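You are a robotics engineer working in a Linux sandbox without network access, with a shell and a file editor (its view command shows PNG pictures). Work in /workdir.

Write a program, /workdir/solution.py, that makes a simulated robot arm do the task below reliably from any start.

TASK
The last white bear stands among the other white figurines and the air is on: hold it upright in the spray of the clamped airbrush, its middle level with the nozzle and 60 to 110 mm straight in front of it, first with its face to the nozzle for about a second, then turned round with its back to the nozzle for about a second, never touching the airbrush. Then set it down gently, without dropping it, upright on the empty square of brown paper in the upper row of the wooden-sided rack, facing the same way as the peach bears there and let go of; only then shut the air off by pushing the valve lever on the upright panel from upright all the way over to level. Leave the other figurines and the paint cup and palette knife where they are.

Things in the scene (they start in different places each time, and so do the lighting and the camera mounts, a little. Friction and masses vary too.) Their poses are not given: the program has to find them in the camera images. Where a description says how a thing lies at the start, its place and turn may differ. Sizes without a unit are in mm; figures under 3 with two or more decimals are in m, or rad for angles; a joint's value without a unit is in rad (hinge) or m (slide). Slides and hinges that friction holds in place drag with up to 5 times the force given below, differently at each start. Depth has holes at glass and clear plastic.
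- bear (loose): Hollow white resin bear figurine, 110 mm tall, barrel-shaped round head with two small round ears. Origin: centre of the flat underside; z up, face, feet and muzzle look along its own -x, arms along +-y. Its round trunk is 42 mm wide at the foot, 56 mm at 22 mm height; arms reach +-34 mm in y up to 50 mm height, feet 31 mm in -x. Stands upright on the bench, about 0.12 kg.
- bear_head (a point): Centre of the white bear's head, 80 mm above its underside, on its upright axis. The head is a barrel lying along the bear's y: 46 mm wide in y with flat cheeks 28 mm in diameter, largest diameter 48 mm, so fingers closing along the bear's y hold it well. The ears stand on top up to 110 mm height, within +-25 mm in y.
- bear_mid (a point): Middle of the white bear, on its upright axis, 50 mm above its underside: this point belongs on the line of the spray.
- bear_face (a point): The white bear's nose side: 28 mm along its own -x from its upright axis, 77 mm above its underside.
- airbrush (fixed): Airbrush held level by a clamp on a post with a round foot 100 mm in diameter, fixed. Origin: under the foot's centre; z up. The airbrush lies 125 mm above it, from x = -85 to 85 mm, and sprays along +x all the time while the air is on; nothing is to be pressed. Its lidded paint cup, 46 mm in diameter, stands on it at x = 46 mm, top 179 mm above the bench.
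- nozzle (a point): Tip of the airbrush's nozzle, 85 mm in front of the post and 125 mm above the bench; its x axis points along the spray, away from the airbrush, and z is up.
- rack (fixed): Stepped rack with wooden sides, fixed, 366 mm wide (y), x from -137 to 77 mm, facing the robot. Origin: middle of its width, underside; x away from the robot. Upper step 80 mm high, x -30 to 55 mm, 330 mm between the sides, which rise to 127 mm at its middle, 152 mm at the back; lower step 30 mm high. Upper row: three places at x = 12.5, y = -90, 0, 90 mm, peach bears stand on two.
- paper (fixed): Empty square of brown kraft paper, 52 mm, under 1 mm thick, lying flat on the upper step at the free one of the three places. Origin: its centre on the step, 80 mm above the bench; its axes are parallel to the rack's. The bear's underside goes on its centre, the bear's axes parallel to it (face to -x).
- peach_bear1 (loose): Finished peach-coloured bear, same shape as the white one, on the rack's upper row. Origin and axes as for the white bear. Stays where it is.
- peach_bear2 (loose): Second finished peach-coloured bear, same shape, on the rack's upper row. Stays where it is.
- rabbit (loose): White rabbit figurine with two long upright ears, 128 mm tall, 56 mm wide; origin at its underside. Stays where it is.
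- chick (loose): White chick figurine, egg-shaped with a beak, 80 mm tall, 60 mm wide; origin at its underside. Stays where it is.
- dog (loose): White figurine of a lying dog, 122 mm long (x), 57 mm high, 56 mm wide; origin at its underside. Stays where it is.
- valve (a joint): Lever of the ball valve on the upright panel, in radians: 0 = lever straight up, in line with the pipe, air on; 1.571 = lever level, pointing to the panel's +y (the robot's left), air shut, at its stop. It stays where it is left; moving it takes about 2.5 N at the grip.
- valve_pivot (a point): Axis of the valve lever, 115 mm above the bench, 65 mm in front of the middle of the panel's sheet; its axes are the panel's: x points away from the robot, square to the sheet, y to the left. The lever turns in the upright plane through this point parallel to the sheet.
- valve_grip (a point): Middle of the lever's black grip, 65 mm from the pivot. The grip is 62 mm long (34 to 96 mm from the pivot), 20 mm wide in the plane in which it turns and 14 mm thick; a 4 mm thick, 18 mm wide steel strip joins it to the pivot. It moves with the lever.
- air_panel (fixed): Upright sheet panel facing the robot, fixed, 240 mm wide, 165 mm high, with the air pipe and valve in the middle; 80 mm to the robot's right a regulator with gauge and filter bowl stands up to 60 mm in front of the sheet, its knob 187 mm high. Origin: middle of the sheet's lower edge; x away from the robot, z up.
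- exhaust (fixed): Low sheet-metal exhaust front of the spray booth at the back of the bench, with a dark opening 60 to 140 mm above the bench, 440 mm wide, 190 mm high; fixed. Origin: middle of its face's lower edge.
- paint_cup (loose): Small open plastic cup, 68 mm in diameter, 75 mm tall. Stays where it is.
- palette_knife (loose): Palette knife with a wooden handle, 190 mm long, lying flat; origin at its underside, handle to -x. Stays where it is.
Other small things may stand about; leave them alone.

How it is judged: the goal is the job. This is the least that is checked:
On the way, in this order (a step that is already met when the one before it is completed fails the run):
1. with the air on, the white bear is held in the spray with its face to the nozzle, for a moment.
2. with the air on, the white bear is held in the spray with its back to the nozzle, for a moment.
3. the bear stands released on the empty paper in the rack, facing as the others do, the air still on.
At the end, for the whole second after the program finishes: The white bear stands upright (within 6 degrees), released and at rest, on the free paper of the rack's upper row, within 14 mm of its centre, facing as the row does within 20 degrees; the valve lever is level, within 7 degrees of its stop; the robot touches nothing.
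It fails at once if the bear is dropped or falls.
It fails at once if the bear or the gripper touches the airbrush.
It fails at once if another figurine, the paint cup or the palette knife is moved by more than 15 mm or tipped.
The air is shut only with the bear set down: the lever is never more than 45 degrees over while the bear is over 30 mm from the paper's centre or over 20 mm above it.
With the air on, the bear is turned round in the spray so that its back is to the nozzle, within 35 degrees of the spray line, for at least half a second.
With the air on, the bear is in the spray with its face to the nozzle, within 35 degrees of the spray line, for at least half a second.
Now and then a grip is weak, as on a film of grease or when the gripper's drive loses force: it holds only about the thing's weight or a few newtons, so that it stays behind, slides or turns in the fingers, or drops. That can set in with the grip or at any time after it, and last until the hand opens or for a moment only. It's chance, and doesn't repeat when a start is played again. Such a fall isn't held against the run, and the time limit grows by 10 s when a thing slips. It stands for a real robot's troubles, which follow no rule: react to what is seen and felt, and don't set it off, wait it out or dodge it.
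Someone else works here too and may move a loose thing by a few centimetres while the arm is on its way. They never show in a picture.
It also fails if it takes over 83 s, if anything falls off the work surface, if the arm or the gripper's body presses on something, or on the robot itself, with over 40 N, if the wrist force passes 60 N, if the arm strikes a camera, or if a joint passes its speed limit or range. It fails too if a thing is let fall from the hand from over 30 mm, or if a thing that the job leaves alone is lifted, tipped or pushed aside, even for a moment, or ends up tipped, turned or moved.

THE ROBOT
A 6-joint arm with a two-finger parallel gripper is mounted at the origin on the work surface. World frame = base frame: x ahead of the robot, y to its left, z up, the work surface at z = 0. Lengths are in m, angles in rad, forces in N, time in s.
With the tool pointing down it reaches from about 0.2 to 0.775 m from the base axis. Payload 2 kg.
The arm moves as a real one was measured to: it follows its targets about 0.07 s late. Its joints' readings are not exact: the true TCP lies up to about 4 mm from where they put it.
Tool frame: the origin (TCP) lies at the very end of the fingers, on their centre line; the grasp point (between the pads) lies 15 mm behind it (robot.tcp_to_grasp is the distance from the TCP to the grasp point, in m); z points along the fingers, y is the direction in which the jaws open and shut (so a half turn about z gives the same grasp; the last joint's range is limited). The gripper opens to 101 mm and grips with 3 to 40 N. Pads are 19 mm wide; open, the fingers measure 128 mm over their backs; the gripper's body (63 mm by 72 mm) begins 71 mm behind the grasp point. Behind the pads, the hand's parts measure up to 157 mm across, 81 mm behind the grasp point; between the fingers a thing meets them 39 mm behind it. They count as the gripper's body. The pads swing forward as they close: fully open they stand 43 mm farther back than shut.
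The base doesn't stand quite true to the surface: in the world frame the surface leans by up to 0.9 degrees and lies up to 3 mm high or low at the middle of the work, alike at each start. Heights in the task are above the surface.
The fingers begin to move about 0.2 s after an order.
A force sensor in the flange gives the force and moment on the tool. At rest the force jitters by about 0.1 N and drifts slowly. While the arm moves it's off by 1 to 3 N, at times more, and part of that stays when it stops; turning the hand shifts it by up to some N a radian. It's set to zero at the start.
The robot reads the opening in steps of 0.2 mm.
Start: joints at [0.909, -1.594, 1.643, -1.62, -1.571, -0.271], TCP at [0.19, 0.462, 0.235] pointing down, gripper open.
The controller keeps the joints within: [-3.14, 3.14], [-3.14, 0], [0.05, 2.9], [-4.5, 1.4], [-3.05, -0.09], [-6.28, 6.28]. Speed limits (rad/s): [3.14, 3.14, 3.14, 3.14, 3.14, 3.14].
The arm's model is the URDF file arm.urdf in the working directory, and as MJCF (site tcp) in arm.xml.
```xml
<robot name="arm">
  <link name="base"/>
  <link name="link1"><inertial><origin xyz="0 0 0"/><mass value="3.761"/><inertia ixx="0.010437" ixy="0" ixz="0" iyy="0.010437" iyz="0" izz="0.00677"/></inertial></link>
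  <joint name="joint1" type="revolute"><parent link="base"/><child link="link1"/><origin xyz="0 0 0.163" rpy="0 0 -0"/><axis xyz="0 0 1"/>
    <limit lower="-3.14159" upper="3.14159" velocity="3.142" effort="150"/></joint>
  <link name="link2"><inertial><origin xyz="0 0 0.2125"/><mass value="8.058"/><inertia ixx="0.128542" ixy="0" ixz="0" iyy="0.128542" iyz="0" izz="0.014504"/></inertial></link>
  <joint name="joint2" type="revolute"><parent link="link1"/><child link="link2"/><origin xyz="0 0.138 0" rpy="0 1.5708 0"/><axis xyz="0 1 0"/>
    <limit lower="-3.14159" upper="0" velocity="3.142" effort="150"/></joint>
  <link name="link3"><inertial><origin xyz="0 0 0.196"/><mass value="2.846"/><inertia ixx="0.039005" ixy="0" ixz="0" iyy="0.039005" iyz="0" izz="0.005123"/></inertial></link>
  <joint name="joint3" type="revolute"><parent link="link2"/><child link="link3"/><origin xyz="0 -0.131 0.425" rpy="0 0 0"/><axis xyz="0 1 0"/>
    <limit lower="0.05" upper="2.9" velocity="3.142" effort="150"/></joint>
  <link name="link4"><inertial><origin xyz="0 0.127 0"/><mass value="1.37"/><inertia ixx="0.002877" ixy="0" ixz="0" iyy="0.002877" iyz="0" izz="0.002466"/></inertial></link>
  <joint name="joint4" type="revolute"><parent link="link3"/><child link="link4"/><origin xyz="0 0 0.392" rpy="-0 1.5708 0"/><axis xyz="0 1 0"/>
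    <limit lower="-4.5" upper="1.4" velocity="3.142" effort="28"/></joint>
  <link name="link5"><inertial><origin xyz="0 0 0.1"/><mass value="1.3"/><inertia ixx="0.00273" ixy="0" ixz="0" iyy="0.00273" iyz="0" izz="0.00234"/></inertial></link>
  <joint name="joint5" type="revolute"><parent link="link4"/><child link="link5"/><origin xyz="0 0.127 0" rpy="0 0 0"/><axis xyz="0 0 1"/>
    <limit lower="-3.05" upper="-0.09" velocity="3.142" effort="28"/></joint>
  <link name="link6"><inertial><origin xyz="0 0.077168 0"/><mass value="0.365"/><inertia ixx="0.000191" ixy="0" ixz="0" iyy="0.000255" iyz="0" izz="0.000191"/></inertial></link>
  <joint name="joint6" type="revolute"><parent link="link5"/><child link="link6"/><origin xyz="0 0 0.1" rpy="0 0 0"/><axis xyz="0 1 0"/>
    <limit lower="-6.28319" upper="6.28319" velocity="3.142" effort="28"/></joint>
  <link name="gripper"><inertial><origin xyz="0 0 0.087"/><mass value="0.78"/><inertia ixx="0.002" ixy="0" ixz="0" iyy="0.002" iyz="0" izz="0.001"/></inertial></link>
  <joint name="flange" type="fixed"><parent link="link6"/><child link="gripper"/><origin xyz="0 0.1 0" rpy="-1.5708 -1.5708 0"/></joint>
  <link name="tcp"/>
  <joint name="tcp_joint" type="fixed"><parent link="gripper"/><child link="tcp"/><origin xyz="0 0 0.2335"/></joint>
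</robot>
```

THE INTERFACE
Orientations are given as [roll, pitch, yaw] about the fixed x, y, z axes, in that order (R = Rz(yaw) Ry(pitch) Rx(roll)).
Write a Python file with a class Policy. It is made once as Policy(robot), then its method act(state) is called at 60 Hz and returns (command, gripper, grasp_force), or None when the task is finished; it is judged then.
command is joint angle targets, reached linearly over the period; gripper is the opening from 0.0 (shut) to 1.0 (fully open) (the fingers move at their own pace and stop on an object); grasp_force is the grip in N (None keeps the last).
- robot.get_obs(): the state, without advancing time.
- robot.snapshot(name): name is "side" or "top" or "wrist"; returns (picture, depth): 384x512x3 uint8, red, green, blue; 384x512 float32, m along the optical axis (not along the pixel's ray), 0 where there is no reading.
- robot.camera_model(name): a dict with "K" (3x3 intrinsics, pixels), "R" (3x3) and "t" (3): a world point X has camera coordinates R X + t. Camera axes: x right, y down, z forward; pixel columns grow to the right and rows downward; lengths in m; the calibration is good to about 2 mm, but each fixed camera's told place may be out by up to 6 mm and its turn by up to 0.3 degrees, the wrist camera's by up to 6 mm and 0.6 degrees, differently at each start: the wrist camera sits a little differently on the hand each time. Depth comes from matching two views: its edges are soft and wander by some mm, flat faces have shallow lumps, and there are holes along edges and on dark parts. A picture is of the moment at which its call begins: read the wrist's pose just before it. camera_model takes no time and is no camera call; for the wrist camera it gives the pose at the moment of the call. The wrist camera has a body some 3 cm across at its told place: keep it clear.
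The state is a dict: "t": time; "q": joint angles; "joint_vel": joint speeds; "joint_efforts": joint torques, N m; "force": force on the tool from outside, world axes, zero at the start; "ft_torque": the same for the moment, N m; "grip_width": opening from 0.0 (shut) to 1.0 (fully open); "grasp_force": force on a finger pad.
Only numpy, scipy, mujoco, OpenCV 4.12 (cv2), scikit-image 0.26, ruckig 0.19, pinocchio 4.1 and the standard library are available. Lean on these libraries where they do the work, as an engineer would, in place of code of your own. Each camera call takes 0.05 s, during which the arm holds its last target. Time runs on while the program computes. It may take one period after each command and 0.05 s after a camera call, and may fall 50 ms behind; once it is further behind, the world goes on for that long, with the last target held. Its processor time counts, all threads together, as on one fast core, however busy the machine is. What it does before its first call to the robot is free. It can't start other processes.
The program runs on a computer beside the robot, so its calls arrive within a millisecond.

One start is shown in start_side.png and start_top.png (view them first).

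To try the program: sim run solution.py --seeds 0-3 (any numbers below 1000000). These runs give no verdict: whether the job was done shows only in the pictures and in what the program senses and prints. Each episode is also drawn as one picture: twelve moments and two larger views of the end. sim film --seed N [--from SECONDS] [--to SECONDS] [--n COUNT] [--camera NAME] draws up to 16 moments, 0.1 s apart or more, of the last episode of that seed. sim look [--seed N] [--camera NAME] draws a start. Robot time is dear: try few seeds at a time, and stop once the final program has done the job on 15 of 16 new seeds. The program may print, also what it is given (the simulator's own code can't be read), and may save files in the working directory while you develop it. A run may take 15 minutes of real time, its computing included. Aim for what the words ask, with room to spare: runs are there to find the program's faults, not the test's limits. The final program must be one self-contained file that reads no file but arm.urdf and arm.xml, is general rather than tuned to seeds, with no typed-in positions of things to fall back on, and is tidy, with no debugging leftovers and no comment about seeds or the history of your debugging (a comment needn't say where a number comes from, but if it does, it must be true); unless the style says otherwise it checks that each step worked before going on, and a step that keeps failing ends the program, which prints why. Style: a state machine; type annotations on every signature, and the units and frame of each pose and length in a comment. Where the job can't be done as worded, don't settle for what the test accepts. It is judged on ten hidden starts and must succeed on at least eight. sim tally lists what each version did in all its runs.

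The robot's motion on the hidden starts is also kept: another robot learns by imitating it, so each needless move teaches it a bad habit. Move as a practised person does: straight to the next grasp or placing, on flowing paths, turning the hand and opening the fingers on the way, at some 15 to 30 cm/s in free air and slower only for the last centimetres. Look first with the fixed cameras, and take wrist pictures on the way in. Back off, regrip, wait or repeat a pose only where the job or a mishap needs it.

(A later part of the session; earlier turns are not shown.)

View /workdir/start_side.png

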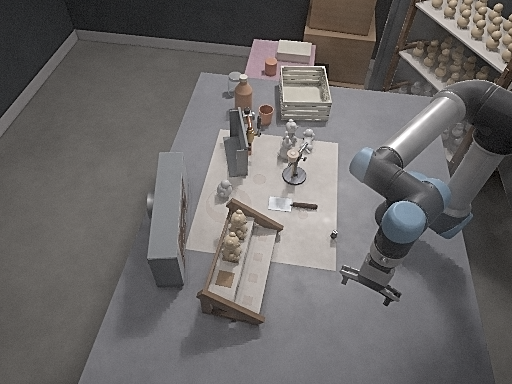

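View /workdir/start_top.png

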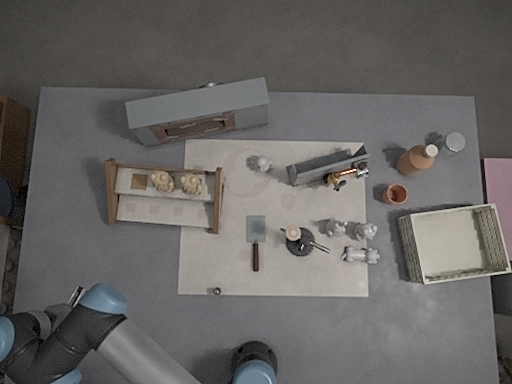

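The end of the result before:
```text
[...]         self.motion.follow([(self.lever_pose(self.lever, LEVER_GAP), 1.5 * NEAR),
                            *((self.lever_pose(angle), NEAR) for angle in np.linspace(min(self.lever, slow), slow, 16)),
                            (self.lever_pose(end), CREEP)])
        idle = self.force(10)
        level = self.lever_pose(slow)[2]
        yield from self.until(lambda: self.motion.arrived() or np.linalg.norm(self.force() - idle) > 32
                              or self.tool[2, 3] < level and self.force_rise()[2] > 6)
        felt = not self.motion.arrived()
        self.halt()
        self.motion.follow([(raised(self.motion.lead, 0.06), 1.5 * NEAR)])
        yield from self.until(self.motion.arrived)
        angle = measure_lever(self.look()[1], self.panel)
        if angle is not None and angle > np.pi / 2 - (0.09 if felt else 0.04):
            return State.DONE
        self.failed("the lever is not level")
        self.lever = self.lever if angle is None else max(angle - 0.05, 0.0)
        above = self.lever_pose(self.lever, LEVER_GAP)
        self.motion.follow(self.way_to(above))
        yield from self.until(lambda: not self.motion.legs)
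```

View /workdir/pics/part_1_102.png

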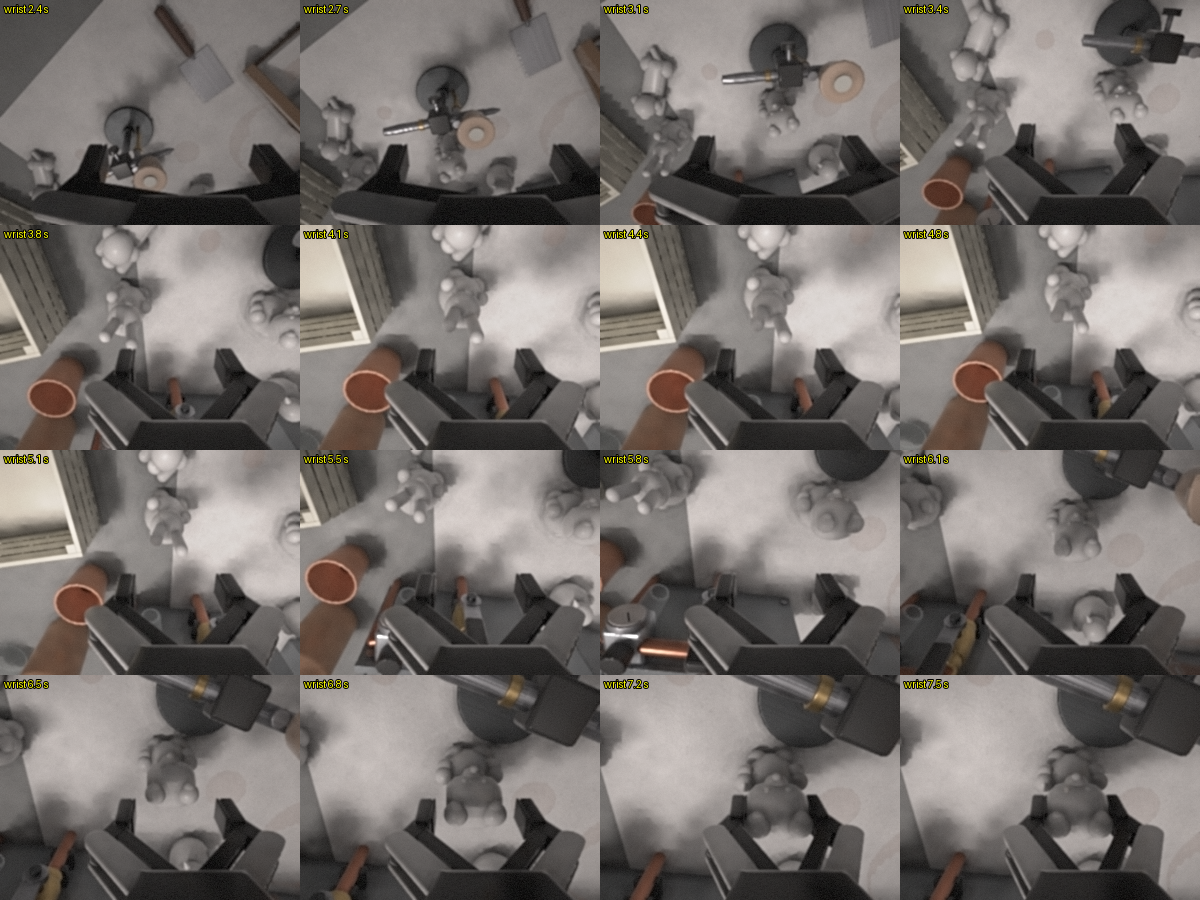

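```bash
cd /workdir; ls . data dev; sed -n 346,447p solution.py; cat dev/t3.py | head -50; grep -l rank dev/*.py
```

```text
.:
arm.urdf
arm.xml
data
dev
pics
solution.py
start_side.png
start_top.png

data:
cap00.pkl
cap01.pkl
cap02.pkl
cap03.pkl
cap04.pkl
cap05.pkl
cap06.pkl
cap07.pkl
cap08.pkl
cap09.pkl
cap10.pkl
cap11.pkl
cap12.pkl
cap13.pkl
cap14.pkl
cap15.pkl
explore.pkl
run0.pkl
run1.pkl
run10.pkl
run11.pkl
run12.pkl
run13.pkl
run14.pkl
run2.pkl
run3.pkl
run4.pkl
run5.pkl
run6.pkl
run7.pkl
run8.pkl
run9.pkl

dev:
all.log
cap.log
cap.py
dbg.py
drop.py
ed.py
explore.py
final1.log
fitmodel.py
go.sh
plot.py
run.log
sheet.py
t1.py
t2.py
t3.py
t4.py
t5.py
t6.py
t7.py
tail.py
u.py
v1.py
v2.py

    def __init__(self, view: View, points: Array) -> None:
        """points: the view's world x, y and height above the bench (m)."""
        self.height = np.zeros(self.SHAPE, np.float32)
        self.insert(points)
        self.height = ndimage.grey_closing(self.height, size=3)
        self.grid = np.stack(np.indices(self.SHAPE), axis=-1) * self.CELL + self.CORNER  # world x, y
        self.room = np.empty(0)

        # Things too flat for depth, such as the knife's blade, show as sharp edges in the picture.
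        grey = cv2.GaussianBlur(cv2.cvtColor(view.rgb, cv2.COLOR_RGB2GRAY), (3, 3), 0)
        edges = cv2.dilate(cv2.Canny(grey, 45, 75), np.ones((2, 2), np.uint8))
        pixels = view.pixels(np.dstack([self.grid, np.zeros(self.SHAPE)])).astype(np.float32)
        self.marks = cv2.remap(edges, pixels, None, cv2.INTER_NEAREST) > 0

    def cells(self, points: Array) -> Array:
        """Row and column of world points (m)."""
        return np.rint((points[..., :2] - self.CORNER) / self.CELL).astype(int)

    def insert(self, points: Array) -> None:
        """Raise the map to points given as world x, y and height above the bench (m)."""
        points = points[within(self.cells(points), (-1, -1), self.SHAPE)]
        np.maximum.at(self.height, tuple(self.cells(points).T), points[:, 2].astype(np.float32))

    @staticmethod
    def draw(blocks: list[Block], thing: Array, grid: Array) -> Array:
        """Heights (m) of a thing's blocks over a grid of world x, y."""
        x, y = np.moveaxis((grid - thing[:2, 3]) @ thing[:2, :2], -1, 0)
        height = np.zeros(x.shape, np.float32)
        for x0, x1, y0, y1, top in blocks:
            height[(x >= x0) & (x <= x1) & (y >= y0) & (y <= y1)] = top
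        return height

    def locate(self, name: str, blocks: list[Block], yaw_span: float) -> Array:
        """Frame at which the blocks match the map best, turned by at most yaw_span either way."""
        border = 0.024  # m of the surroundings that count in the match
        extent = np.array(blocks)
        outline = [(extent[:, 0].min() - border, extent[:, 1].max() + border,
                    extent[:, 2].min() - border, extent[:, 3].max() + border, 1.0)]
        reach = np.abs(outline[0][:4]).reshape(2, 2).max(axis=1)

        def match(height: Array, cell: float, yaws: Array) -> tuple[float, float, Array]:
            """Least misfit on a height grid with this cell (m), its yaw, and its x, y (m) from the grid's corner."""
            half = int(np.hypot(*reach) / cell) + 1
            grid = (np.stack(np.indices((2 * half + 1,) * 2), axis=-1) - half) * cell
            padded = np.pad(height, half)
            best = (np.inf, 0.0, np.zeros(2))
            for yaw in yaws:
                model = cv2.GaussianBlur(self.draw(blocks, frame((0, 0, 0), yaw), grid), (0, 0), 0.004 / cell)
                mask = self.draw(outline, frame((0, 0, 0), yaw), grid)
                cost = (cv2.matchTemplate(padded ** 2, mask, cv2.TM_CCORR)
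                        - 2 * cv2.matchTemplate(padded, model * mask, cv2.TM_CCORR)) / (model ** 2 * mask).sum() + 1
                low, _, (col, row), _ = cv2.minMaxLoc(cost)
                if low < best[0]:
                    best = (low, yaw, np.array([row, col]) * cell)
            return best

        smooth = cv2.GaussianBlur(self.height, (0, 0), 1.0)
        _, yaw, spot = match(smooth[::2, ::2], 2 * self.CELL, np.arange(-yaw_span, yaw_span, 0.15))
        start = np.maximum((spot - np.hypot(*reach)) / self.CELL - 4, 0).astype(int)
        end = ((spot + np.hypot(*reach)) / self.CELL + 5).astype(int)
        misfit, yaw, spot = match(smooth[start[0]:end[0], start[1]:end[1]], self.CELL,
                                  yaw + np.linspace(-0.09, 0.09, 7))
        if misfit > 0.55:
            raise GiveUp(f"the {name} is not in the top picture")
        return frame((*(self.CORNER + start * self.CELL + spot), 0), yaw)

    def clear(self, foot: Array, level: float) -> None:
        """Take out a bear, and the blur round it, that stands at a world point and level (m above the bench)."""
        away, above = np.linalg.norm(self.grid - foot[:2], axis=-1), self.height - level
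        bear = (away < 0.042) & (above < BEAR_TOP + 0.012) | (away < 0.056) & (above < 0.04)
        self.height[bear] = np.minimum(self.height[bear], level)
        self.marks[away < 0.056] = False

    def refresh(self, things: list[tuple[list[Block], Array, float]]) -> None:
        """Work out, for each level and cell, the distance (m) to the nearest thing that reaches that level.

        The cameras blur thin parts away, so known things are added as their blocks, frame and a margin (m).
        """
        height = self.height.copy()
        for blocks, thing, margin in things:
            grown = [(x0 - margin, x1 + margin, y0 - margin, y1 + margin, top) for x0, x1, y0, y1, top in blocks]
            row, col = self.cells(thing[:3, 3])
            near = np.s_[max(row - 60, 0):row + 60, max(col - 60, 0):col + 60]
            height[near] = np.maximum(height[near], self.draw(grown, thing, self.grid[near]))
        self.room = np.stack([cv2.distanceTransform((height < level).view(np.uint8), cv2.DIST_L2, 5)
                              for level in self.LEVELS]) * self.CELL

    def room_at(self, points: Array) -> Array:
        """Sideways room (m) round points given as world x, y and height above the bench (m)."""
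        level = np.clip(((points[..., 2] - self.LEVELS[0]) / 0.01).astype(int), 0, len(self.LEVELS) - 1)
        cells = self.cells(points)
        return self.room[level, cells[..., 0].clip(0, self.SHAPE[0] - 1), cells[..., 1].clip(0, self.SHAPE[1] - 1)]

    def free_spots(self, near: Array) -> Array:
        """World x, y (m) of bare bench with room to stand the bear, the closest to a world point first."""
        bare = ndimage.distance_transform_edt(cv2.blur(self.height, (3, 3)) < 0.011) * self.CELL > 0.055
        bare &= ndimage.distance_transform_edt(~self.marks) * self.CELL > 0.03
        radius = np.linalg.norm(self.grid, axis=-1)
        spots = self.grid[::3, ::3][(bare & (radius > 0.35) & (radius < REACH - 0.1))[::3, ::3]]
        return spots[np.argsort(np.linalg.norm(spots - near[:2], axis=1))]

import sys,os,time;sys.path.insert(0,'/workdir');os.chdir('/workdir')
from u import *
import solution as S
d0=load(0);T0=fk(d0['state']['q']);m0=d0['wrist'][2];C=np.eye(4);C[:3,:3]=m0['R'];C[:3,3]=m0['t'];C=C@T0
class R:
    def __init__(s,d): s.d=d;s.T=None
    def camera_model(s,n):
        if s.T is None: return s.d[n][2]
        X=C@np.linalg.inv(s.T);return dict(K=m0['K'],R=X[:3,:3],t=X[:3,3])
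    def snapshot(s,n): return s.d[n][:2]
for s in range(16):
    d=load(s);r=R(d);p=S.Policy(r);p.act(d['state']);next(p.reach());o='';k=0
    while not p.motion.arrived():
        r.T=p.tool=S.tool_at(p.motion.step());k+=1
        a=p.in_view(S.to_world(p.airbrush,S.AIRBRUSH_OUTLINE),.4,258);b=p.distance(p.grip)<.17 and p.in_view(S.to_world(p.bear,S.BEAR_OUTLINE),.5,235 if p.distance(p.grip)>.1 else 290)
        if k%2==0:o+='.ABX'[a+2*b]
    print('%2d'%s,o[-62:])
dev/dbg.py
dev/v1.py
dev/v2.py
```

```bash
cd /workdir; cat dev/cap.py dev/u.py; head -20 dev/cap.log; cat dev/v2.py
```

```text
import numpy as np, pickle, time, os
class Policy:
    def __init__(self, robot):
        self.r=robot
    def act(self, s):
        d={'state':s,'ttg':self.r.tcp_to_grasp}
        for n in ('top','side','wrist'):
            m=self.r.camera_model(n); d[n]=(*self.r.snapshot(n),m)
        k='%06d'%(int(abs(d['top'][2]['t'][0])*1e9)%1000000)
        pickle.dump(d,open(f'/workdir/data/raw{k}.pkl','wb'))
        print('KEY',k)
        return None
import numpy as np, pickle, cv2
def load(s): return pickle.load(open(f'/workdir/data/cap{s:02d}.pkl','rb'))
def cloud(v):
    rgb,d,m=v
    K=m['K'];u,w=np.meshgrid(np.arange(512),np.arange(384))
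    P=np.stack([(u-K[0,2])/K[0,0]*d,(w-K[1,2])/K[1,1]*d,d],-1)
    return (P-m['t'])@m['R']
def save(n,im): cv2.imwrite('/workdir/pics/'+n,im[...,::-1])
def hm(v,zmax=.2):
    P=cloud(v); z=np.clip((P[...,2]+.01)/zmax,0,1)
    c=cv2.applyColorMap((z*255).astype(np.uint8),cv2.COLORMAP_TURBO)[...,::-1].copy(); c[v[1]==0]=0
    return c
import mujoco
M=mujoco.MjModel.from_xml_path('/workdir/arm.xml');D=mujoco.MjData(M)
def fk(q):
    D.qpos[:]=q; mujoco.mj_kinematics(M,D); T=np.eye(4); T[:3,:3]=D.site_xmat[0].reshape(3,3); T[:3,3]=D.site_xpos[0]; return T
np.set_printoptions(precision=4,suppress=True,linewidth=170)
seed 1: ran (1.62 s, 0.17 s of it while the program computed)
  peaks (forces smoothed over 0.04 s; joint_speed as a share of its limit): {'wrist_N': 0.02, 'joint_speed': 0.0}
  printed:
    KEY 838966
seed 2: ran (1.59 s, 0.14 s of it while the program computed)
  peaks (forces smoothed over 0.04 s; joint_speed as a share of its limit): {'wrist_N': 0.02, 'joint_speed': 0.0}
  printed:
    KEY 457566
seed 3: ran (1.62 s, 0.17 s of it while the program computed)
  peaks (forces smoothed over 0.04 s; joint_speed as a share of its limit): {'wrist_N': 0.02, 'joint_speed': 0.0}
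  printed:
    KEY 853210
seed 4: ran (1.52 s, 0.07 s of it while the program computed)
  peaks (forces smoothed over 0.04 s; joint_speed as a share of its limit): {'wrist_N': 0.02, 'joint_speed': 0.0}
  printed:
    KEY 258628
seed 5: ran (1.59 s, 0.14 s of it while the program computed)
  peaks (forces smoothed over 0.04 s; joint_speed as a share of its limit): {'wrist_N': 0.02, 'joint_speed': 0.0}
  printed:
    KEY 355326
"""Spray the white bear front and back, stand it in the rack, then shut the air off.

Conventions
  Lengths are in m, angles in rad, forces in N, times in s.
  World frame: the robot's base, x ahead, y to the left, z up.
  Frame: 4x4 matrix that takes a thing's own coordinates to the world's, unless said otherwise.
  Pose: [x, y, z, yaw, pitch] of the TCP in the world frame; at pitch 0 the fingers point down.
"""
from __future__ import annotations

from collections import deque
from collections.abc import Callable, Generator, Iterable
from enum import Enum, auto
from typing import Any

import cv2
import mujoco
import numpy as np
from scipy import ndimage
from scipy.spatial.transform import Rotation

Array = np.ndarray
Leg = tuple[Array, float]                        # pose to go to, speed in m/s
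Block = tuple[float, float, float, float, float]  # x from, x to, y from, y to, top; own frame, m

DT = 1 / 60  # control period, s

# Hand (tool frame, m).
STROKE = 0.101                                    # widest opening
OPENING = 0.065                                   # opening that passes over the bear's head
FINGER_HALF = 0.0125                              # half the thickness of the shut fingers, along y
FINGER_MARK = np.array([0.0095, 0.0, -0.0498])    # midway between the open fingertips' camera-side edges
CAMERA = np.array([0.100, -0.022, -0.174])        # middle of the wrist camera
GRIP_FORCE = 30.0                                 # N
REACH = 0.775                                     # from the base axis, fingers down

# Bear (bear frame, m).
BEAR_TOP = 0.110
BEAR_MID = np.array([0, 0, 0.050])
BEAR_HEAD = np.array([0, 0, 0.080])
BEAR_RADIUS = 0.034
GRASP_DEPTH = 0.020                               # the TCP lies this far past the head's centre when the pads are on the cheeks
HOVER = 0.085                                     # height over the grasp from which the hand comes straight down
HELD_WIDTHS = (0.038, 0.056)                      # openings that mean the head is between the pads
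BEAR_OUTLINE = np.array([[0, 0, 0], [0, 0, BEAR_TOP]])
STANDING = [0, 1, 2, 5]                           # ways a standing bear can move: x, y, z, yaw
HANGING = [0, 1, 2, 4, 5]                         # between the pads it can also swing about its y

# Airbrush (airbrush frame, m).
NOZZLE = np.array([0.085, 0.0, 0.125])
LID = np.array([0.046, 0.0, 0.175])               # middle of the paint cup's lid
AIRBRUSH_OUTLINE = np.array([[-0.085, 0, 0.125], NOZZLE, LID + [0.025, 0, 0]])
SPRAY_RANGES = (0.085, 0.080, 0.090, 0.075, 0.095, 0.070, 0.100)  # nozzle to bear, preferred first
SPRAY_TIME = 1.0                                  # s

# Rack (rack frame, m).
PLACES = [np.array([0.0125, y, 0.080]) for y in (-0.09, 0.0, 0.09)]
PAPER_SIDE = 0.052
PAPER_OUTLINE = np.array([[x, y, 0] for x in (-0.026, 0.026) for y in (-0.026, 0.026)])
RACK_CLEARANCE = 0.130                            # height over the paper at which the bear clears its neighbours

# Valve (panel frame, m).
PIVOT = np.array([-0.065, 0.0, 0.115])
LEVER_LENGTH = 0.096
LEVER_HALF = 0.010                                # half the grip's width
PUSH_RADIUS = 0.072                               # from the pivot to where the fingertip pushes
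LEVER_GAP = 0.018                                 # between fingertip and grip before the push

# Motion.
TRAVEL, NEAR, CREEP = 0.28, 0.11, 0.015           # m/s: free air, beside a thing, feeling for contact
TURN_RATE = 1.7                                   # rad/s
BLEND_TIME = 0.45                                 # s over which corners and speed changes are rounded
LIFT = 0.025                                      # m the bear rises before it travels
MAX_TRIES = 4

SPARE = 0.030                                     # m of sideways room that routes try to keep
HEADROOM = 0.022                                  # m that routes keep above things

# The fixed things as seen from above; later blocks cover earlier ones.
RACK_BLOCKS: list[Block] = [
    (-0.125, -0.030, -0.165, 0.165, 0.030), (-0.030, 0.060, -0.165, 0.165, 0.080),
    *[(x0, x1, y, y + 0.018, top) for y in (-0.183, 0.165) for x0, x1, top in
      ((-0.137, -0.080, 0.070), (-0.080, -0.030, 0.098), (-0.030, 0.025, 0.127), (0.025, 0.077, 0.150))]]
AIRBRUSH_BLOCKS: list[Block] = [
    (-0.085, 0.085, -0.007, 0.007, 0.132), (-0.014, 0.014, -0.014, 0.014, 0.136),
    (0.025, 0.067, -0.020, 0.020, 0.179)]
PANEL_BLOCKS: list[Block] = [
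    (-0.008, 0.010, -0.120, 0.120, 0.165), (-0.040, 0.0, -0.080, 0.010, 0.168),
    (-0.058, 0.0, -0.100, -0.062, 0.180), (-0.072, -0.040, -0.010, 0.010, 0.170),
    (-0.072, -0.058, -0.010, 0.010, 0.211)]


class State(Enum):
    SURVEY = auto()
    REACH = auto()
    GRASP = auto()
    SPRAY_FACE = auto()
    SPRAY_BACK = auto()
    CARRY = auto()
    SET_DOWN = auto()
    RELEASE = auto()
    FIND_BEAR = auto()
    REACH_LEVER = auto()
    PUSH_LEVER = auto()
    DONE = auto()


Steps = Generator[None, None, Any]  # yields once per control period


class GiveUp(Exception):
    """A step cannot be done; the message says why."""


class BearLost(Exception):
    """The bear is no longer between the fingers."""


# ---------------------------------------------------------------- geometry

def wrap(angle: float) -> float:
    """The same angle within -pi..pi."""
    return (angle + np.pi) % (2 * np.pi) - np.pi


def frame(origin: Iterable[float], yaw: float = 0.0) -> Array:
    """Upright frame at origin (m), turned by yaw."""
    c, s = np.cos(yaw), np.sin(yaw)
    x, y, z = origin
    return np.array([[c, -s, 0, x], [s, c, 0, y], [0, 0, 1, z], [0, 0, 0, 1.0]])


def yaw_of(thing: Array) -> float:
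    """Heading of a frame, read from its y axis so that pitch does not disturb it."""
    return float(np.arctan2(-thing[0, 1], thing[1, 1]))


def tilt_of(thing: Array) -> float:
    """Angle between a frame's z axis and the vertical."""
    return float(np.arccos(np.clip(thing[2, 2], -1, 1)))


def to_world(thing: Array, points: Array) -> Array:
    """Points (m) from a thing's frame to the world's."""
    return points @ thing[:3, :3].T + thing[:3, 3]


def to_local(thing: Array, points: Array) -> Array:
    """Points (m) from the world frame to a thing's."""
    return (points - thing[:3, 3]) @ thing[:3, :3]


def within(points: Array, low: Iterable[float], high: Iterable[float]) -> Array:
    """Mask of the points in a box with the given corners (m, in the points' frame)."""
    return np.all((points > low) & (points < high), axis=-1)


def thinned(points: Array, count: int) -> Array:
    """An even sample of at most count points."""
    return points[::len(points) // count + 1]


def tool_at(pose: Array) -> Array:
    """Tool frame of a pose."""
    tool = frame(pose[:3])
    tool[:3, :3] = Rotation.from_euler("xyz", [np.pi, pose[4], pose[3]]).as_matrix()
    return tool


def pose_of(tool: Array, near_yaw: float) -> Array:
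    """Pose of a tool frame, with the yaw that lies nearest near_yaw."""
    yaw = near_yaw + wrap(yaw_of(tool) + np.pi - near_yaw)
    return np.r_[tool[:3, 3], yaw, -np.arcsin(np.clip(tool[2, 0], -1, 1))]


def raised(pose: Array, height: float) -> Array:
    """The pose moved up by height (m)."""
    return pose + [0, 0, height, 0, 0]


# ---------------------------------------------------------------- arm

class Arm:
    """Kinematics of the arm."""

    def __init__(self) -> None:
        self.model = mujoco.MjModel.from_xml_path("arm.xml")
        self.data = mujoco.MjData(self.model)

    def tool(self, q: Array) -> Array:
        """Tool frame at joint angles q."""
        self.data.qpos[:] = q
        mujoco.mj_kinematics(self.model, self.data)
        tool = frame(self.data.site("tcp").xpos)
        tool[:3, :3] = self.data.site("tcp").xmat.reshape(3, 3)
        return tool

    def joints(self, pose: Array, q: Array) -> Array:
        """Joint angles near q that reach the pose."""
        turn = tool_at(pose)[:3, :3]
        jacobian = np.zeros((6, 6))
        for _ in range(2):
            tool = self.tool(q)
            mujoco.mj_comPos(self.model, self.data)
            mujoco.mj_jacSite(self.model, self.data, jacobian[:3], jacobian[3:], 0)
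            error = np.r_[pose[:3] - tool[:3, 3], Rotation.from_matrix(turn @ tool[:3, :3].T).as_rotvec()]
            q = q + np.linalg.solve(jacobian.T @ jacobian + 1e-5 * np.eye(6), jacobian.T @ error)
        return q


class Motion:
    """Flowing motion: a lead pose runs along straight legs and the command is its smoothed trail."""

    def __init__(self, pose: Array) -> None:
        self.weights = np.hanning(round(BLEND_TIME / DT) + 2)[1:-1]
        self.weights /= self.weights.sum()
        self.stop_at(pose)

    def stop_at(self, pose: Array) -> None:
        """Drop what is left of the path and hold the pose."""
        self.legs: deque[Leg] = deque()
        self.lead = pose.copy()
        self.command = pose.copy()
        self.trail = np.tile(pose, (len(self.weights), 1))

    def follow(self, legs: Iterable[Leg]) -> None:
        """Replace what is left of the path."""
        self.legs = deque(legs)

    def step(self) -> Array:
        """Advance by one period and return the pose to command."""
        time = DT
        while self.legs and time > 0:
            goal, speed = self.legs[0]
            gap = goal - self.lead
            needed = max(np.linalg.norm(gap[:3]) / speed, np.abs(gap[3:]).max() / TURN_RATE)
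            self.lead = self.legs.popleft()[0] if needed <= time else self.lead + gap * time / needed
            time -= needed
        self.trail = np.vstack([self.trail[1:], self.lead])
        self.command = self.weights @ self.trail
        return self.command

    def arrived(self, slack: float = 0.0005) -> bool:
        """Whether the command is within slack (m; ten times as much in rad) of the path's end."""
        return not self.legs and np.abs((self.command - self.lead) * [1, 1, 1, 0.1, 0.1]).max() < slack


# ---------------------------------------------------------------- pictures

class View:
    """One colour and depth picture, with its camera's place in the world frame."""

    def __init__(self, robot: Any, name: str, shift: Array | float = 0.0) -> None:
        """shift (world frame, m) corrects the camera's told place."""
        model = robot.camera_model(name)
        self.rgb, self.depth = robot.snapshot(name)
        self.K, self.R = np.asarray(model["K"]), np.asarray(model["R"])
        self.origin = -self.R.T @ model["t"] + shift

    def cloud(self, stride: int, max_step: float) -> tuple[Array, Array]:
        """World points (m) and their colours, leaving out edges where depth jumps over max_step (m)."""
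        step = cv2.morphologyEx(self.depth, cv2.MORPH_GRADIENT, np.ones((3, 3), np.uint8))
        good = (self.depth > 0) & (step < max_step)
        rows, cols = (stride * index for index in np.nonzero(good[::stride, ::stride]))
        rays = np.column_stack([cols, rows, np.ones(len(rows))]) @ (np.linalg.inv(self.K).T @ self.R)
        return rays * self.depth[rows, cols, None] + self.origin, self.rgb[rows, cols]

    def pixels(self, points: Array) -> Array:
        """Column and row at which world points (m) appear."""
        image = (points - self.origin) @ self.R.T @ self.K.T
        return image[..., :2] / image[..., 2:]


def wrist_camera_error(view: View, tool: Array) -> Array:
    """Shift (tool frame, m) that puts the open fingertips in a wrist picture where they really are."""
    points = to_local(tool, view.cloud(1, 0.004)[0])
    marks = []
    for side in (1, -1):
        finger = points[within(points * [1, side, 1], (-0.02, 0.035, -0.07), (0.03, 0.075, -0.02))]
        if len(finger) < 100:
            raise GiveUp("the wrist camera does not see the fingers")
        face = finger[np.abs(finger[:, 0] - np.percentile(finger[:, 0], 75)) < 0.002]
        end = np.percentile(face[:, 2], 98)
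        tip = face[face[:, 2] > end - 0.015]
        marks.append([np.median(tip[:, 0]), np.percentile(tip[:, 1], [5, 95]).mean(), end])
    return FINGER_MARK - np.mean(marks, axis=0)


def bench_cloud(view: View) -> tuple[Array, Array]:
    """A fixed camera's points without the arm, as world x, y and height above the bench (m), and the white ones."""
    # Only the arm stands taller than 0.25 m; it goes, with the blur along its outline.
    points, colours = view.cloud(1, np.inf)
    cols, rows = np.rint(view.pixels(points)).astype(int).T
    arm = np.zeros(view.depth.shape, np.uint8)
    arm[rows, cols] = points[:, 2] > 0.25
    keep = (cv2.dilate(arm, np.ones((15, 15), np.uint8))[rows, cols] == 0) & (points[:, 2] > -0.03)
    points, colours = points[keep], colours[keep]

    flat = points[::7][points[::7, 2] < 0.03]
< truncated lines 349-836 >
...:
            self.held = held
        return shifted

    # ------------------------------------------------------------ states

    def survey(self) -> Steps:
        """Find everything with the fixed cameras and calibrate the wrist camera on the fingertips."""
        self.camera_error = wrist_camera_error(View(self.robot, "wrist"), self.tool)
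        points, white = bench_cloud(View(self.robot, "top"))
        side_white = bench_cloud(View(self.robot, "side"))[1]
        self.map = HeightMap(points)
        rack = self.rack = self.map.locate("rack", RACK_BLOCKS, 0.75)
        self.airbrush = self.map.locate("airbrush", AIRBRUSH_BLOCKS, np.pi)
        self.panel = self.map.locate("valve panel", PANEL_BLOCKS, 0.75)
        heights = [np.median(points[within(to_local(rack, points) - place, (-0.02, -0.02, -1), (0.02, 0.02, 1)), 2])
                   for place in PLACES]
        if min(heights) > 0.1:
            raise GiveUp("no place in the rack's upper row is free")
        self.paper = rack @ frame(PLACES[int(np.argmin(heights))])
        candidates = self.shape.rank(self.map.peaks(), [white, side_white])
        if not candidates:
            raise GiveUp("no white bear stands on the bench")
        self.bear, *self.others = candidates

        self.adopt(self.bear)
        yield
        return State.REACH

    def adopt(self, bear: Array, points: Array | None = None) -> None:
        """Take a new frame for the standing bear, and what a wrist picture's points (m) show, into the map; plan the grasp."""
        if points is not None:
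            self.map.insert(points[points[:, 2] > self.bench + 0.04] - [0, 0, self.bench])
        for place in (self.bear, bear):
            self.map.clear(place[:3, 3], place[2, 3] - self.bench)
        self.map.refresh([(RACK_BLOCKS, self.rack, 0.0), (PANEL_BLOCKS, self.panel, 0.006), (AIRBRUSH_BLOCKS, self.airbrush, 0.008)])
        self.bear, self.opening = bear, OPENING
        self.grip = self.grasp_pose(bear)

    def reach(self) -> Steps:
        """Go to above the bear, passing over the airbrush and measuring both on the way."""
        via = None if self.airbrush_seen else self.airbrush[:2, 3] + [0.035, 0]
        self.motion.follow(self.way_to(raised(self.grip, HOVER), via=via))

        def airbrush_shows() -> bool:
            return not self.airbrush_seen and self.in_view(to_world(self.airbrush, AIRBRUSH_OUTLINE), 0.38)

        def bear_shows() -> bool:
            return self.distance(self.grip) < 0.17 and self.in_view(to_world(self.bear, BEAR_OUTLINE), 0.5, 245)

        while True:
            yield from self.until(lambda: self.motion.arrived() or airbrush_shows() or self.airbrush_seen and bear_shows())
            arrived, seek_bear = self.motion.arrived(), bear_shows() or self.motion.arrived()
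            _, points, white = self.look()
            airbrush = None if self.airbrush_seen else measure_airbrush(points, self.airbrush)
            if airbrush is not None:
                self.airbrush, self.airbrush_seen, self.bench = airbrush, True, airbrush[2, 3]
            bear = self.shape.search(white, self.bear[:3, 3]) if seek_bear and self.airbrush_seen else None
            if bear is not None:
                yield
                self.adopt(bear, points)
                yield
                self.motion.follow(self.way_to(raised(self.grip, HOVER)))
                return State.GRASP
            if not arrived:
                yield from self.pause(0.2)
            elif not self.airbrush_seen:
                self.failed("the airbrush is not seen")
                self.motion.follow(self.way_to(np.r_[via, self.bench + 0.27, np.pi, 0]))
            elif self.distance(self.grip) > 0.02:
                return State.REACH
            else:
                self.failed("the thing below the hand is not the white bear")
                if not self.others:
                    raise GiveUp("the white bear is nowhere to be seen")
                self.map.insert(points - [0, 0, self.bench])
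                self.bear = self.others.pop(0)
                self.adopt(self.bear)
                return State.REACH

    def grasp(self) -> Steps:
        """Come down over the head, with a last look just above the ears, and close on the cheeks."""
        while True:
            self.motion.legs.append((self.grip, NEAR))
            yield from self.until(lambda: len(self.motion.legs) < 2 and self.motion.lead[2] < self.grip[2] + 0.04)
            _, points, white = self.look()
            bear = self.shape.track(white, self.bear, STANDING)
            if bear is not None and np.linalg.norm(bear[:3, 3] - self.bear[:3, 3]) < 0.005:
                break
            self.halt()
            self.failed("the bear is no longer where it was")
            yield
            bear = self.shape.search(white, self.bear[:3, 3])
            if bear is None:
                return State.FIND_BEAR
            self.adopt(bear, points)
            self.motion.follow([(raised(self.grip, HOVER - 0.01), NEAR)])
        self.grip = pose_of(bear @ np.linalg.inv(self.bear) @ tool_at(self.grip), self.grip[3])
        self.bear = bear
        self.motion.follow([(self.grip, NEAR)])
        yield from self.until(lambda: self.motion.arrived(0.006) or self.force_rise()[2] > 8)
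        if self.motion.arrived(0.006):
            self.opening = 0.0
            yield from self.until(lambda: self.width < HELD_WIDTHS[1] and self.state["grasp_force"] > GRIP_FORCE / 2, 0.8)
            yield from self.pause(0.05)
            if HELD_WIDTHS[0] < self.width < HELD_WIDTHS[1]:
                self.held = np.linalg.inv(self.tool) @ bear
                self.check_hold(self.look()[2])
                return self.to_spray[0] if self.to_spray else State.CARRY
        self.halt()
        self.failed("the fingers did not close on the bear's head")
        return State.FIND_BEAR

    def spray(self) -> Steps:
        """Hold the bear upright in front of the nozzle, face or back to it, for SPRAY_TIME."""
        facing = np.pi * (self.phase is State.SPRAY_BACK)
        spots = [self.airbrush @ frame(NOZZLE + [reach, 0, 0] - BEAR_MID, facing) for reach in SPRAY_RANGES]
        spot = max(spots, key=lambda spot: min(self.map.room_at(spot[:3, 3] - [0, 0, self.bench + 0.01]), BEAR_RADIUS + 0.02))

        # The hand's yaw stays within a half turn of pi, which keeps the last joint inside its range.
        goal = self.pose_holding(spot, np.pi)
        if np.linalg.norm((self.tool @ self.held)[:3, 3] - spot[:3, 3]) < 0.015:
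            yaws = np.linspace(yaw_of(self.tool @ self.held), yaw_of(self.tool @ self.held) + goal[3] - self.motion.lead[3], 13)
            sweep = np.linspace(self.motion.lead[3], goal[3], 13)
            self.motion.follow([(self.pose_holding(frame(spot[:3, 3], yaw), near), NEAR) for yaw, near in zip(yaws[1:-1], sweep[1:-1])]
                               + [(goal, NEAR)])
        else:
            self.motion.follow(self.way_to(goal, LIFT))
        while True:
            yield from self.until(self.motion.arrived)
            yield from self.pause(SPRAY_TIME - 0.1)
            self.check_hold(self.look()[2])
            bear = self.tool @ self.held
            if np.linalg.norm(to_world(bear, BEAR_MID) - to_world(spot, BEAR_MID)) < 0.007 and tilt_of(bear) < 0.1:
                break
            self.failed("the bear shifted in the fingers")
            self.motion.follow([(self.pose_holding(spot, goal[3]), NEAR)])
        self.to_spray.pop(0)
        return self.to_spray[0] if self.to_spray else State.CARRY

    def carry(self) -> Steps:
        """Take the bear to above the free paper, measuring the paper on the way in."""
        over = self.pose_holding(self.paper @ frame((0, 0, RACK_CLEARANCE)), np.pi)
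        self.motion.follow(self.way_to(over, LIFT * (self.tool[2, 3] < self.bench + 0.1)))

        def paper_shows() -> bool:
            return self.distance(over) < 0.15 and self.in_view(to_world(self.paper, PAPER_OUTLINE), 0.48)

        while not self.paper_seen:
            yield from self.until(lambda: paper_shows() or self.motion.arrived())
            view, points, _ = self.look()
            paper = measure_paper(view, points, self.paper)
            if paper is not None:
                self.paper, self.paper_seen = paper, True
            elif self.motion.arrived():
                # Move so that the held bear no longer hides the paper from the camera.
                self.failed("the paper is not seen")
                self.motion.follow([(over - np.r_[0.05 * self.tool[:2, 0], 0, 0, 0], NEAR)])
                yield from self.pause(0.1)
                yield from self.until(self.motion.arrived)
            else:
                yield from self.pause(0.15)
        over = self.pose_holding(self.paper @ frame((0, 0, RACK_CLEARANCE)), np.pi)
        self.motion.follow(self.way_to(over))
        yield from self.until(lambda: not self.motion.legs)
        return State.SET_DOWN

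    def set_down(self) -> Steps:
        """Lower the bear between its neighbours and feel for the step."""
        def lower() -> None:
            pose = self.pose_holding(self.paper, self.motion.lead[3])
            above = min(self.motion.lead[2] - pose[2] - 0.01, RACK_CLEARANCE)
            self.motion.follow([(raised(pose, max(above, 0.008)), 2 * NEAR), (raised(pose, 0.035), 2 * NEAR),
                                (raised(pose, 0.008), NEAR), (raised(pose, -0.008), CREEP)][(above < 0.035) * 2:])

        def gap() -> float:
            return (self.tool @ self.held)[2, 3] - self.paper[2, 3]

        lower()
        yield from self.until(lambda: gap() < 0.075)
        if self.check_hold(self.look()[2]):
            lower()
        yield from self.until(lambda: self.motion.arrived() or self.force_rise()[2] > (3.0 if gap() < 0.005 else 7.0))
        self.halt()
        # A bear that gives way in a weak grip is not felt, so the picture decides whether it stands.
        self.check_hold(self.look()[2])
        bear = self.tool @ self.held
        if gap() < 0.004 and tilt_of(bear) < 0.09 and np.linalg.norm(bear[:2, 3] - self.paper[:2, 3]) < 0.008:
            return State.RELEASE
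        self.failed("the bear did not come down squarely on the paper")
        self.motion.follow([(raised(self.motion.lead, 0.015), NEAR),
                            (self.pose_holding(self.paper @ frame((0, 0, 0.02)), self.motion.lead[3]), NEAR)])
        yield from self.until(self.motion.arrived)
        return State.SET_DOWN

    def release(self) -> Steps:
        """Let go, draw the hand up and check that the bear stands as it should."""
        self.bear, self.held = frame((self.tool @ self.held)[:3, 3], yaw_of(self.paper)), None
        self.opening = OPENING
        if not (yield from self.until(lambda: self.width > OPENING - 0.012, 2.0)):
            raise GiveUp("the fingers do not open")
        self.motion.follow([(raised(self.motion.lead, HOVER), 2 * NEAR)])
        start = self.tool[2, 3]
        yield from self.until(lambda: self.tool[2, 3] > start + 0.005)
        bear = self.shape.track(self.look()[2], self.bear, STANDING)
        if bear is not None:
            error = np.linalg.inv(self.paper) @ bear
            if np.linalg.norm(error[:3, 3]) < 0.009 and abs(yaw_of(error)) < 0.2:
                yield from self.until(lambda: not self.motion.legs)
                return State.REACH_LEVER
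        self.failed("the bear does not stand right on the paper")
        return State.FIND_BEAR

    def find_bear(self) -> Steps:
        """After a mishap, open the hand, rise and look for the bear below."""
        self.held = None
        self.opening = OPENING
        self.motion.follow([(raised(self.motion.command, 0.1), TRAVEL)])
        yield from self.until(self.motion.arrived)
        white = self.look()[2]
        for z in (self.bench, self.paper[2, 3]):
            bear = self.shape.search(white, np.r_[self.tool[:2, 3], z])
            if bear is not None:
                self.adopt(bear)
                return State.REACH
        raise GiveUp("the bear is not standing below the hand")

    def lever_pose(self, angle: float, gap: float = 0.0) -> Array:
        """Pose with the shut fingertips' edge gap (m) behind the grip of the lever at this angle."""
        along, ahead = np.array([0, np.sin(angle), np.cos(angle)]), np.array([0, np.cos(angle), -np.sin(angle)])
        tip = PIVOT + PUSH_RADIUS * along - (LEVER_HALF + gap) * ahead - [0, FINGER_HALF, 0]
        return np.r_[to_world(self.panel, tip), np.pi + yaw_of(self.panel), 0]

    def reach_lever(self) -> Steps:
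        """Go to above the lever's far side, shutting the fingers and measuring the panel on the way."""
        self.panel[2, 3] = self.bench
        self.motion.follow(self.way_to(raised(self.lever_pose(0, LEVER_GAP), 0.05)))
        yield from self.until(lambda: self.distance(self.bear[:3, 3]) > 0.06)
        self.opening = 0.0
        outline = to_world(self.panel, PIVOT + [[0, 0, LEVER_LENGTH], [0, 0, 0]])
        while True:
            yield from self.until(lambda: self.motion.arrived() or self.in_view(outline, 0.38, 265))
            panel = measure_panel(self.look()[1], self.panel)
            if panel is not None:
                break
            if self.motion.arrived():
                self.failed("the valve lever is not seen")
            yield from self.pause(0.2)
        self.panel = panel
        self.motion.follow(self.way_to(raised(self.lever_pose(0, LEVER_GAP), 0.05)))
        yield from self.until(lambda: not self.motion.legs)
        return State.PUSH_LEVER

    def push_lever(self) -> Steps:
        """Push the lever along its arc until the stop is felt, lift off and check that it is level."""
        slow, end = np.pi / 2 - 0.08, np.pi / 2 + 0.14
        self.motion.follow([(self.lever_pose(self.lever, LEVER_GAP), 1.5 * NEAR),
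                            *((self.lever_pose(angle), NEAR) for angle in np.linspace(min(self.lever, slow), slow, 16)),
                            (self.lever_pose(end), CREEP)])
        idle = self.force(10)
        level = self.lever_pose(slow)[2]
        yield from self.until(lambda: self.motion.arrived() or np.linalg.norm(self.force() - idle) > 32
                              or self.tool[2, 3] < level and self.force_rise()[2] > 6)
        felt = not self.motion.arrived()
        self.halt()
        self.motion.follow([(raised(self.motion.lead, 0.06), 1.5 * NEAR)])
        yield from self.until(self.motion.arrived)
        angle = measure_lever(self.look()[1], self.panel)
        if angle is not None and angle > np.pi / 2 - (0.09 if felt else 0.04):
            return State.DONE
        self.failed("the lever is not level")
        self.lever = self.lever if angle is None else max(angle - 0.05, 0.0)
        above = self.lever_pose(self.lever, LEVER_GAP)
        self.motion.follow(self.way_to(above))
        yield from self.until(lambda: not self.motion.legs)
        return State.PUSH_LEVER
```

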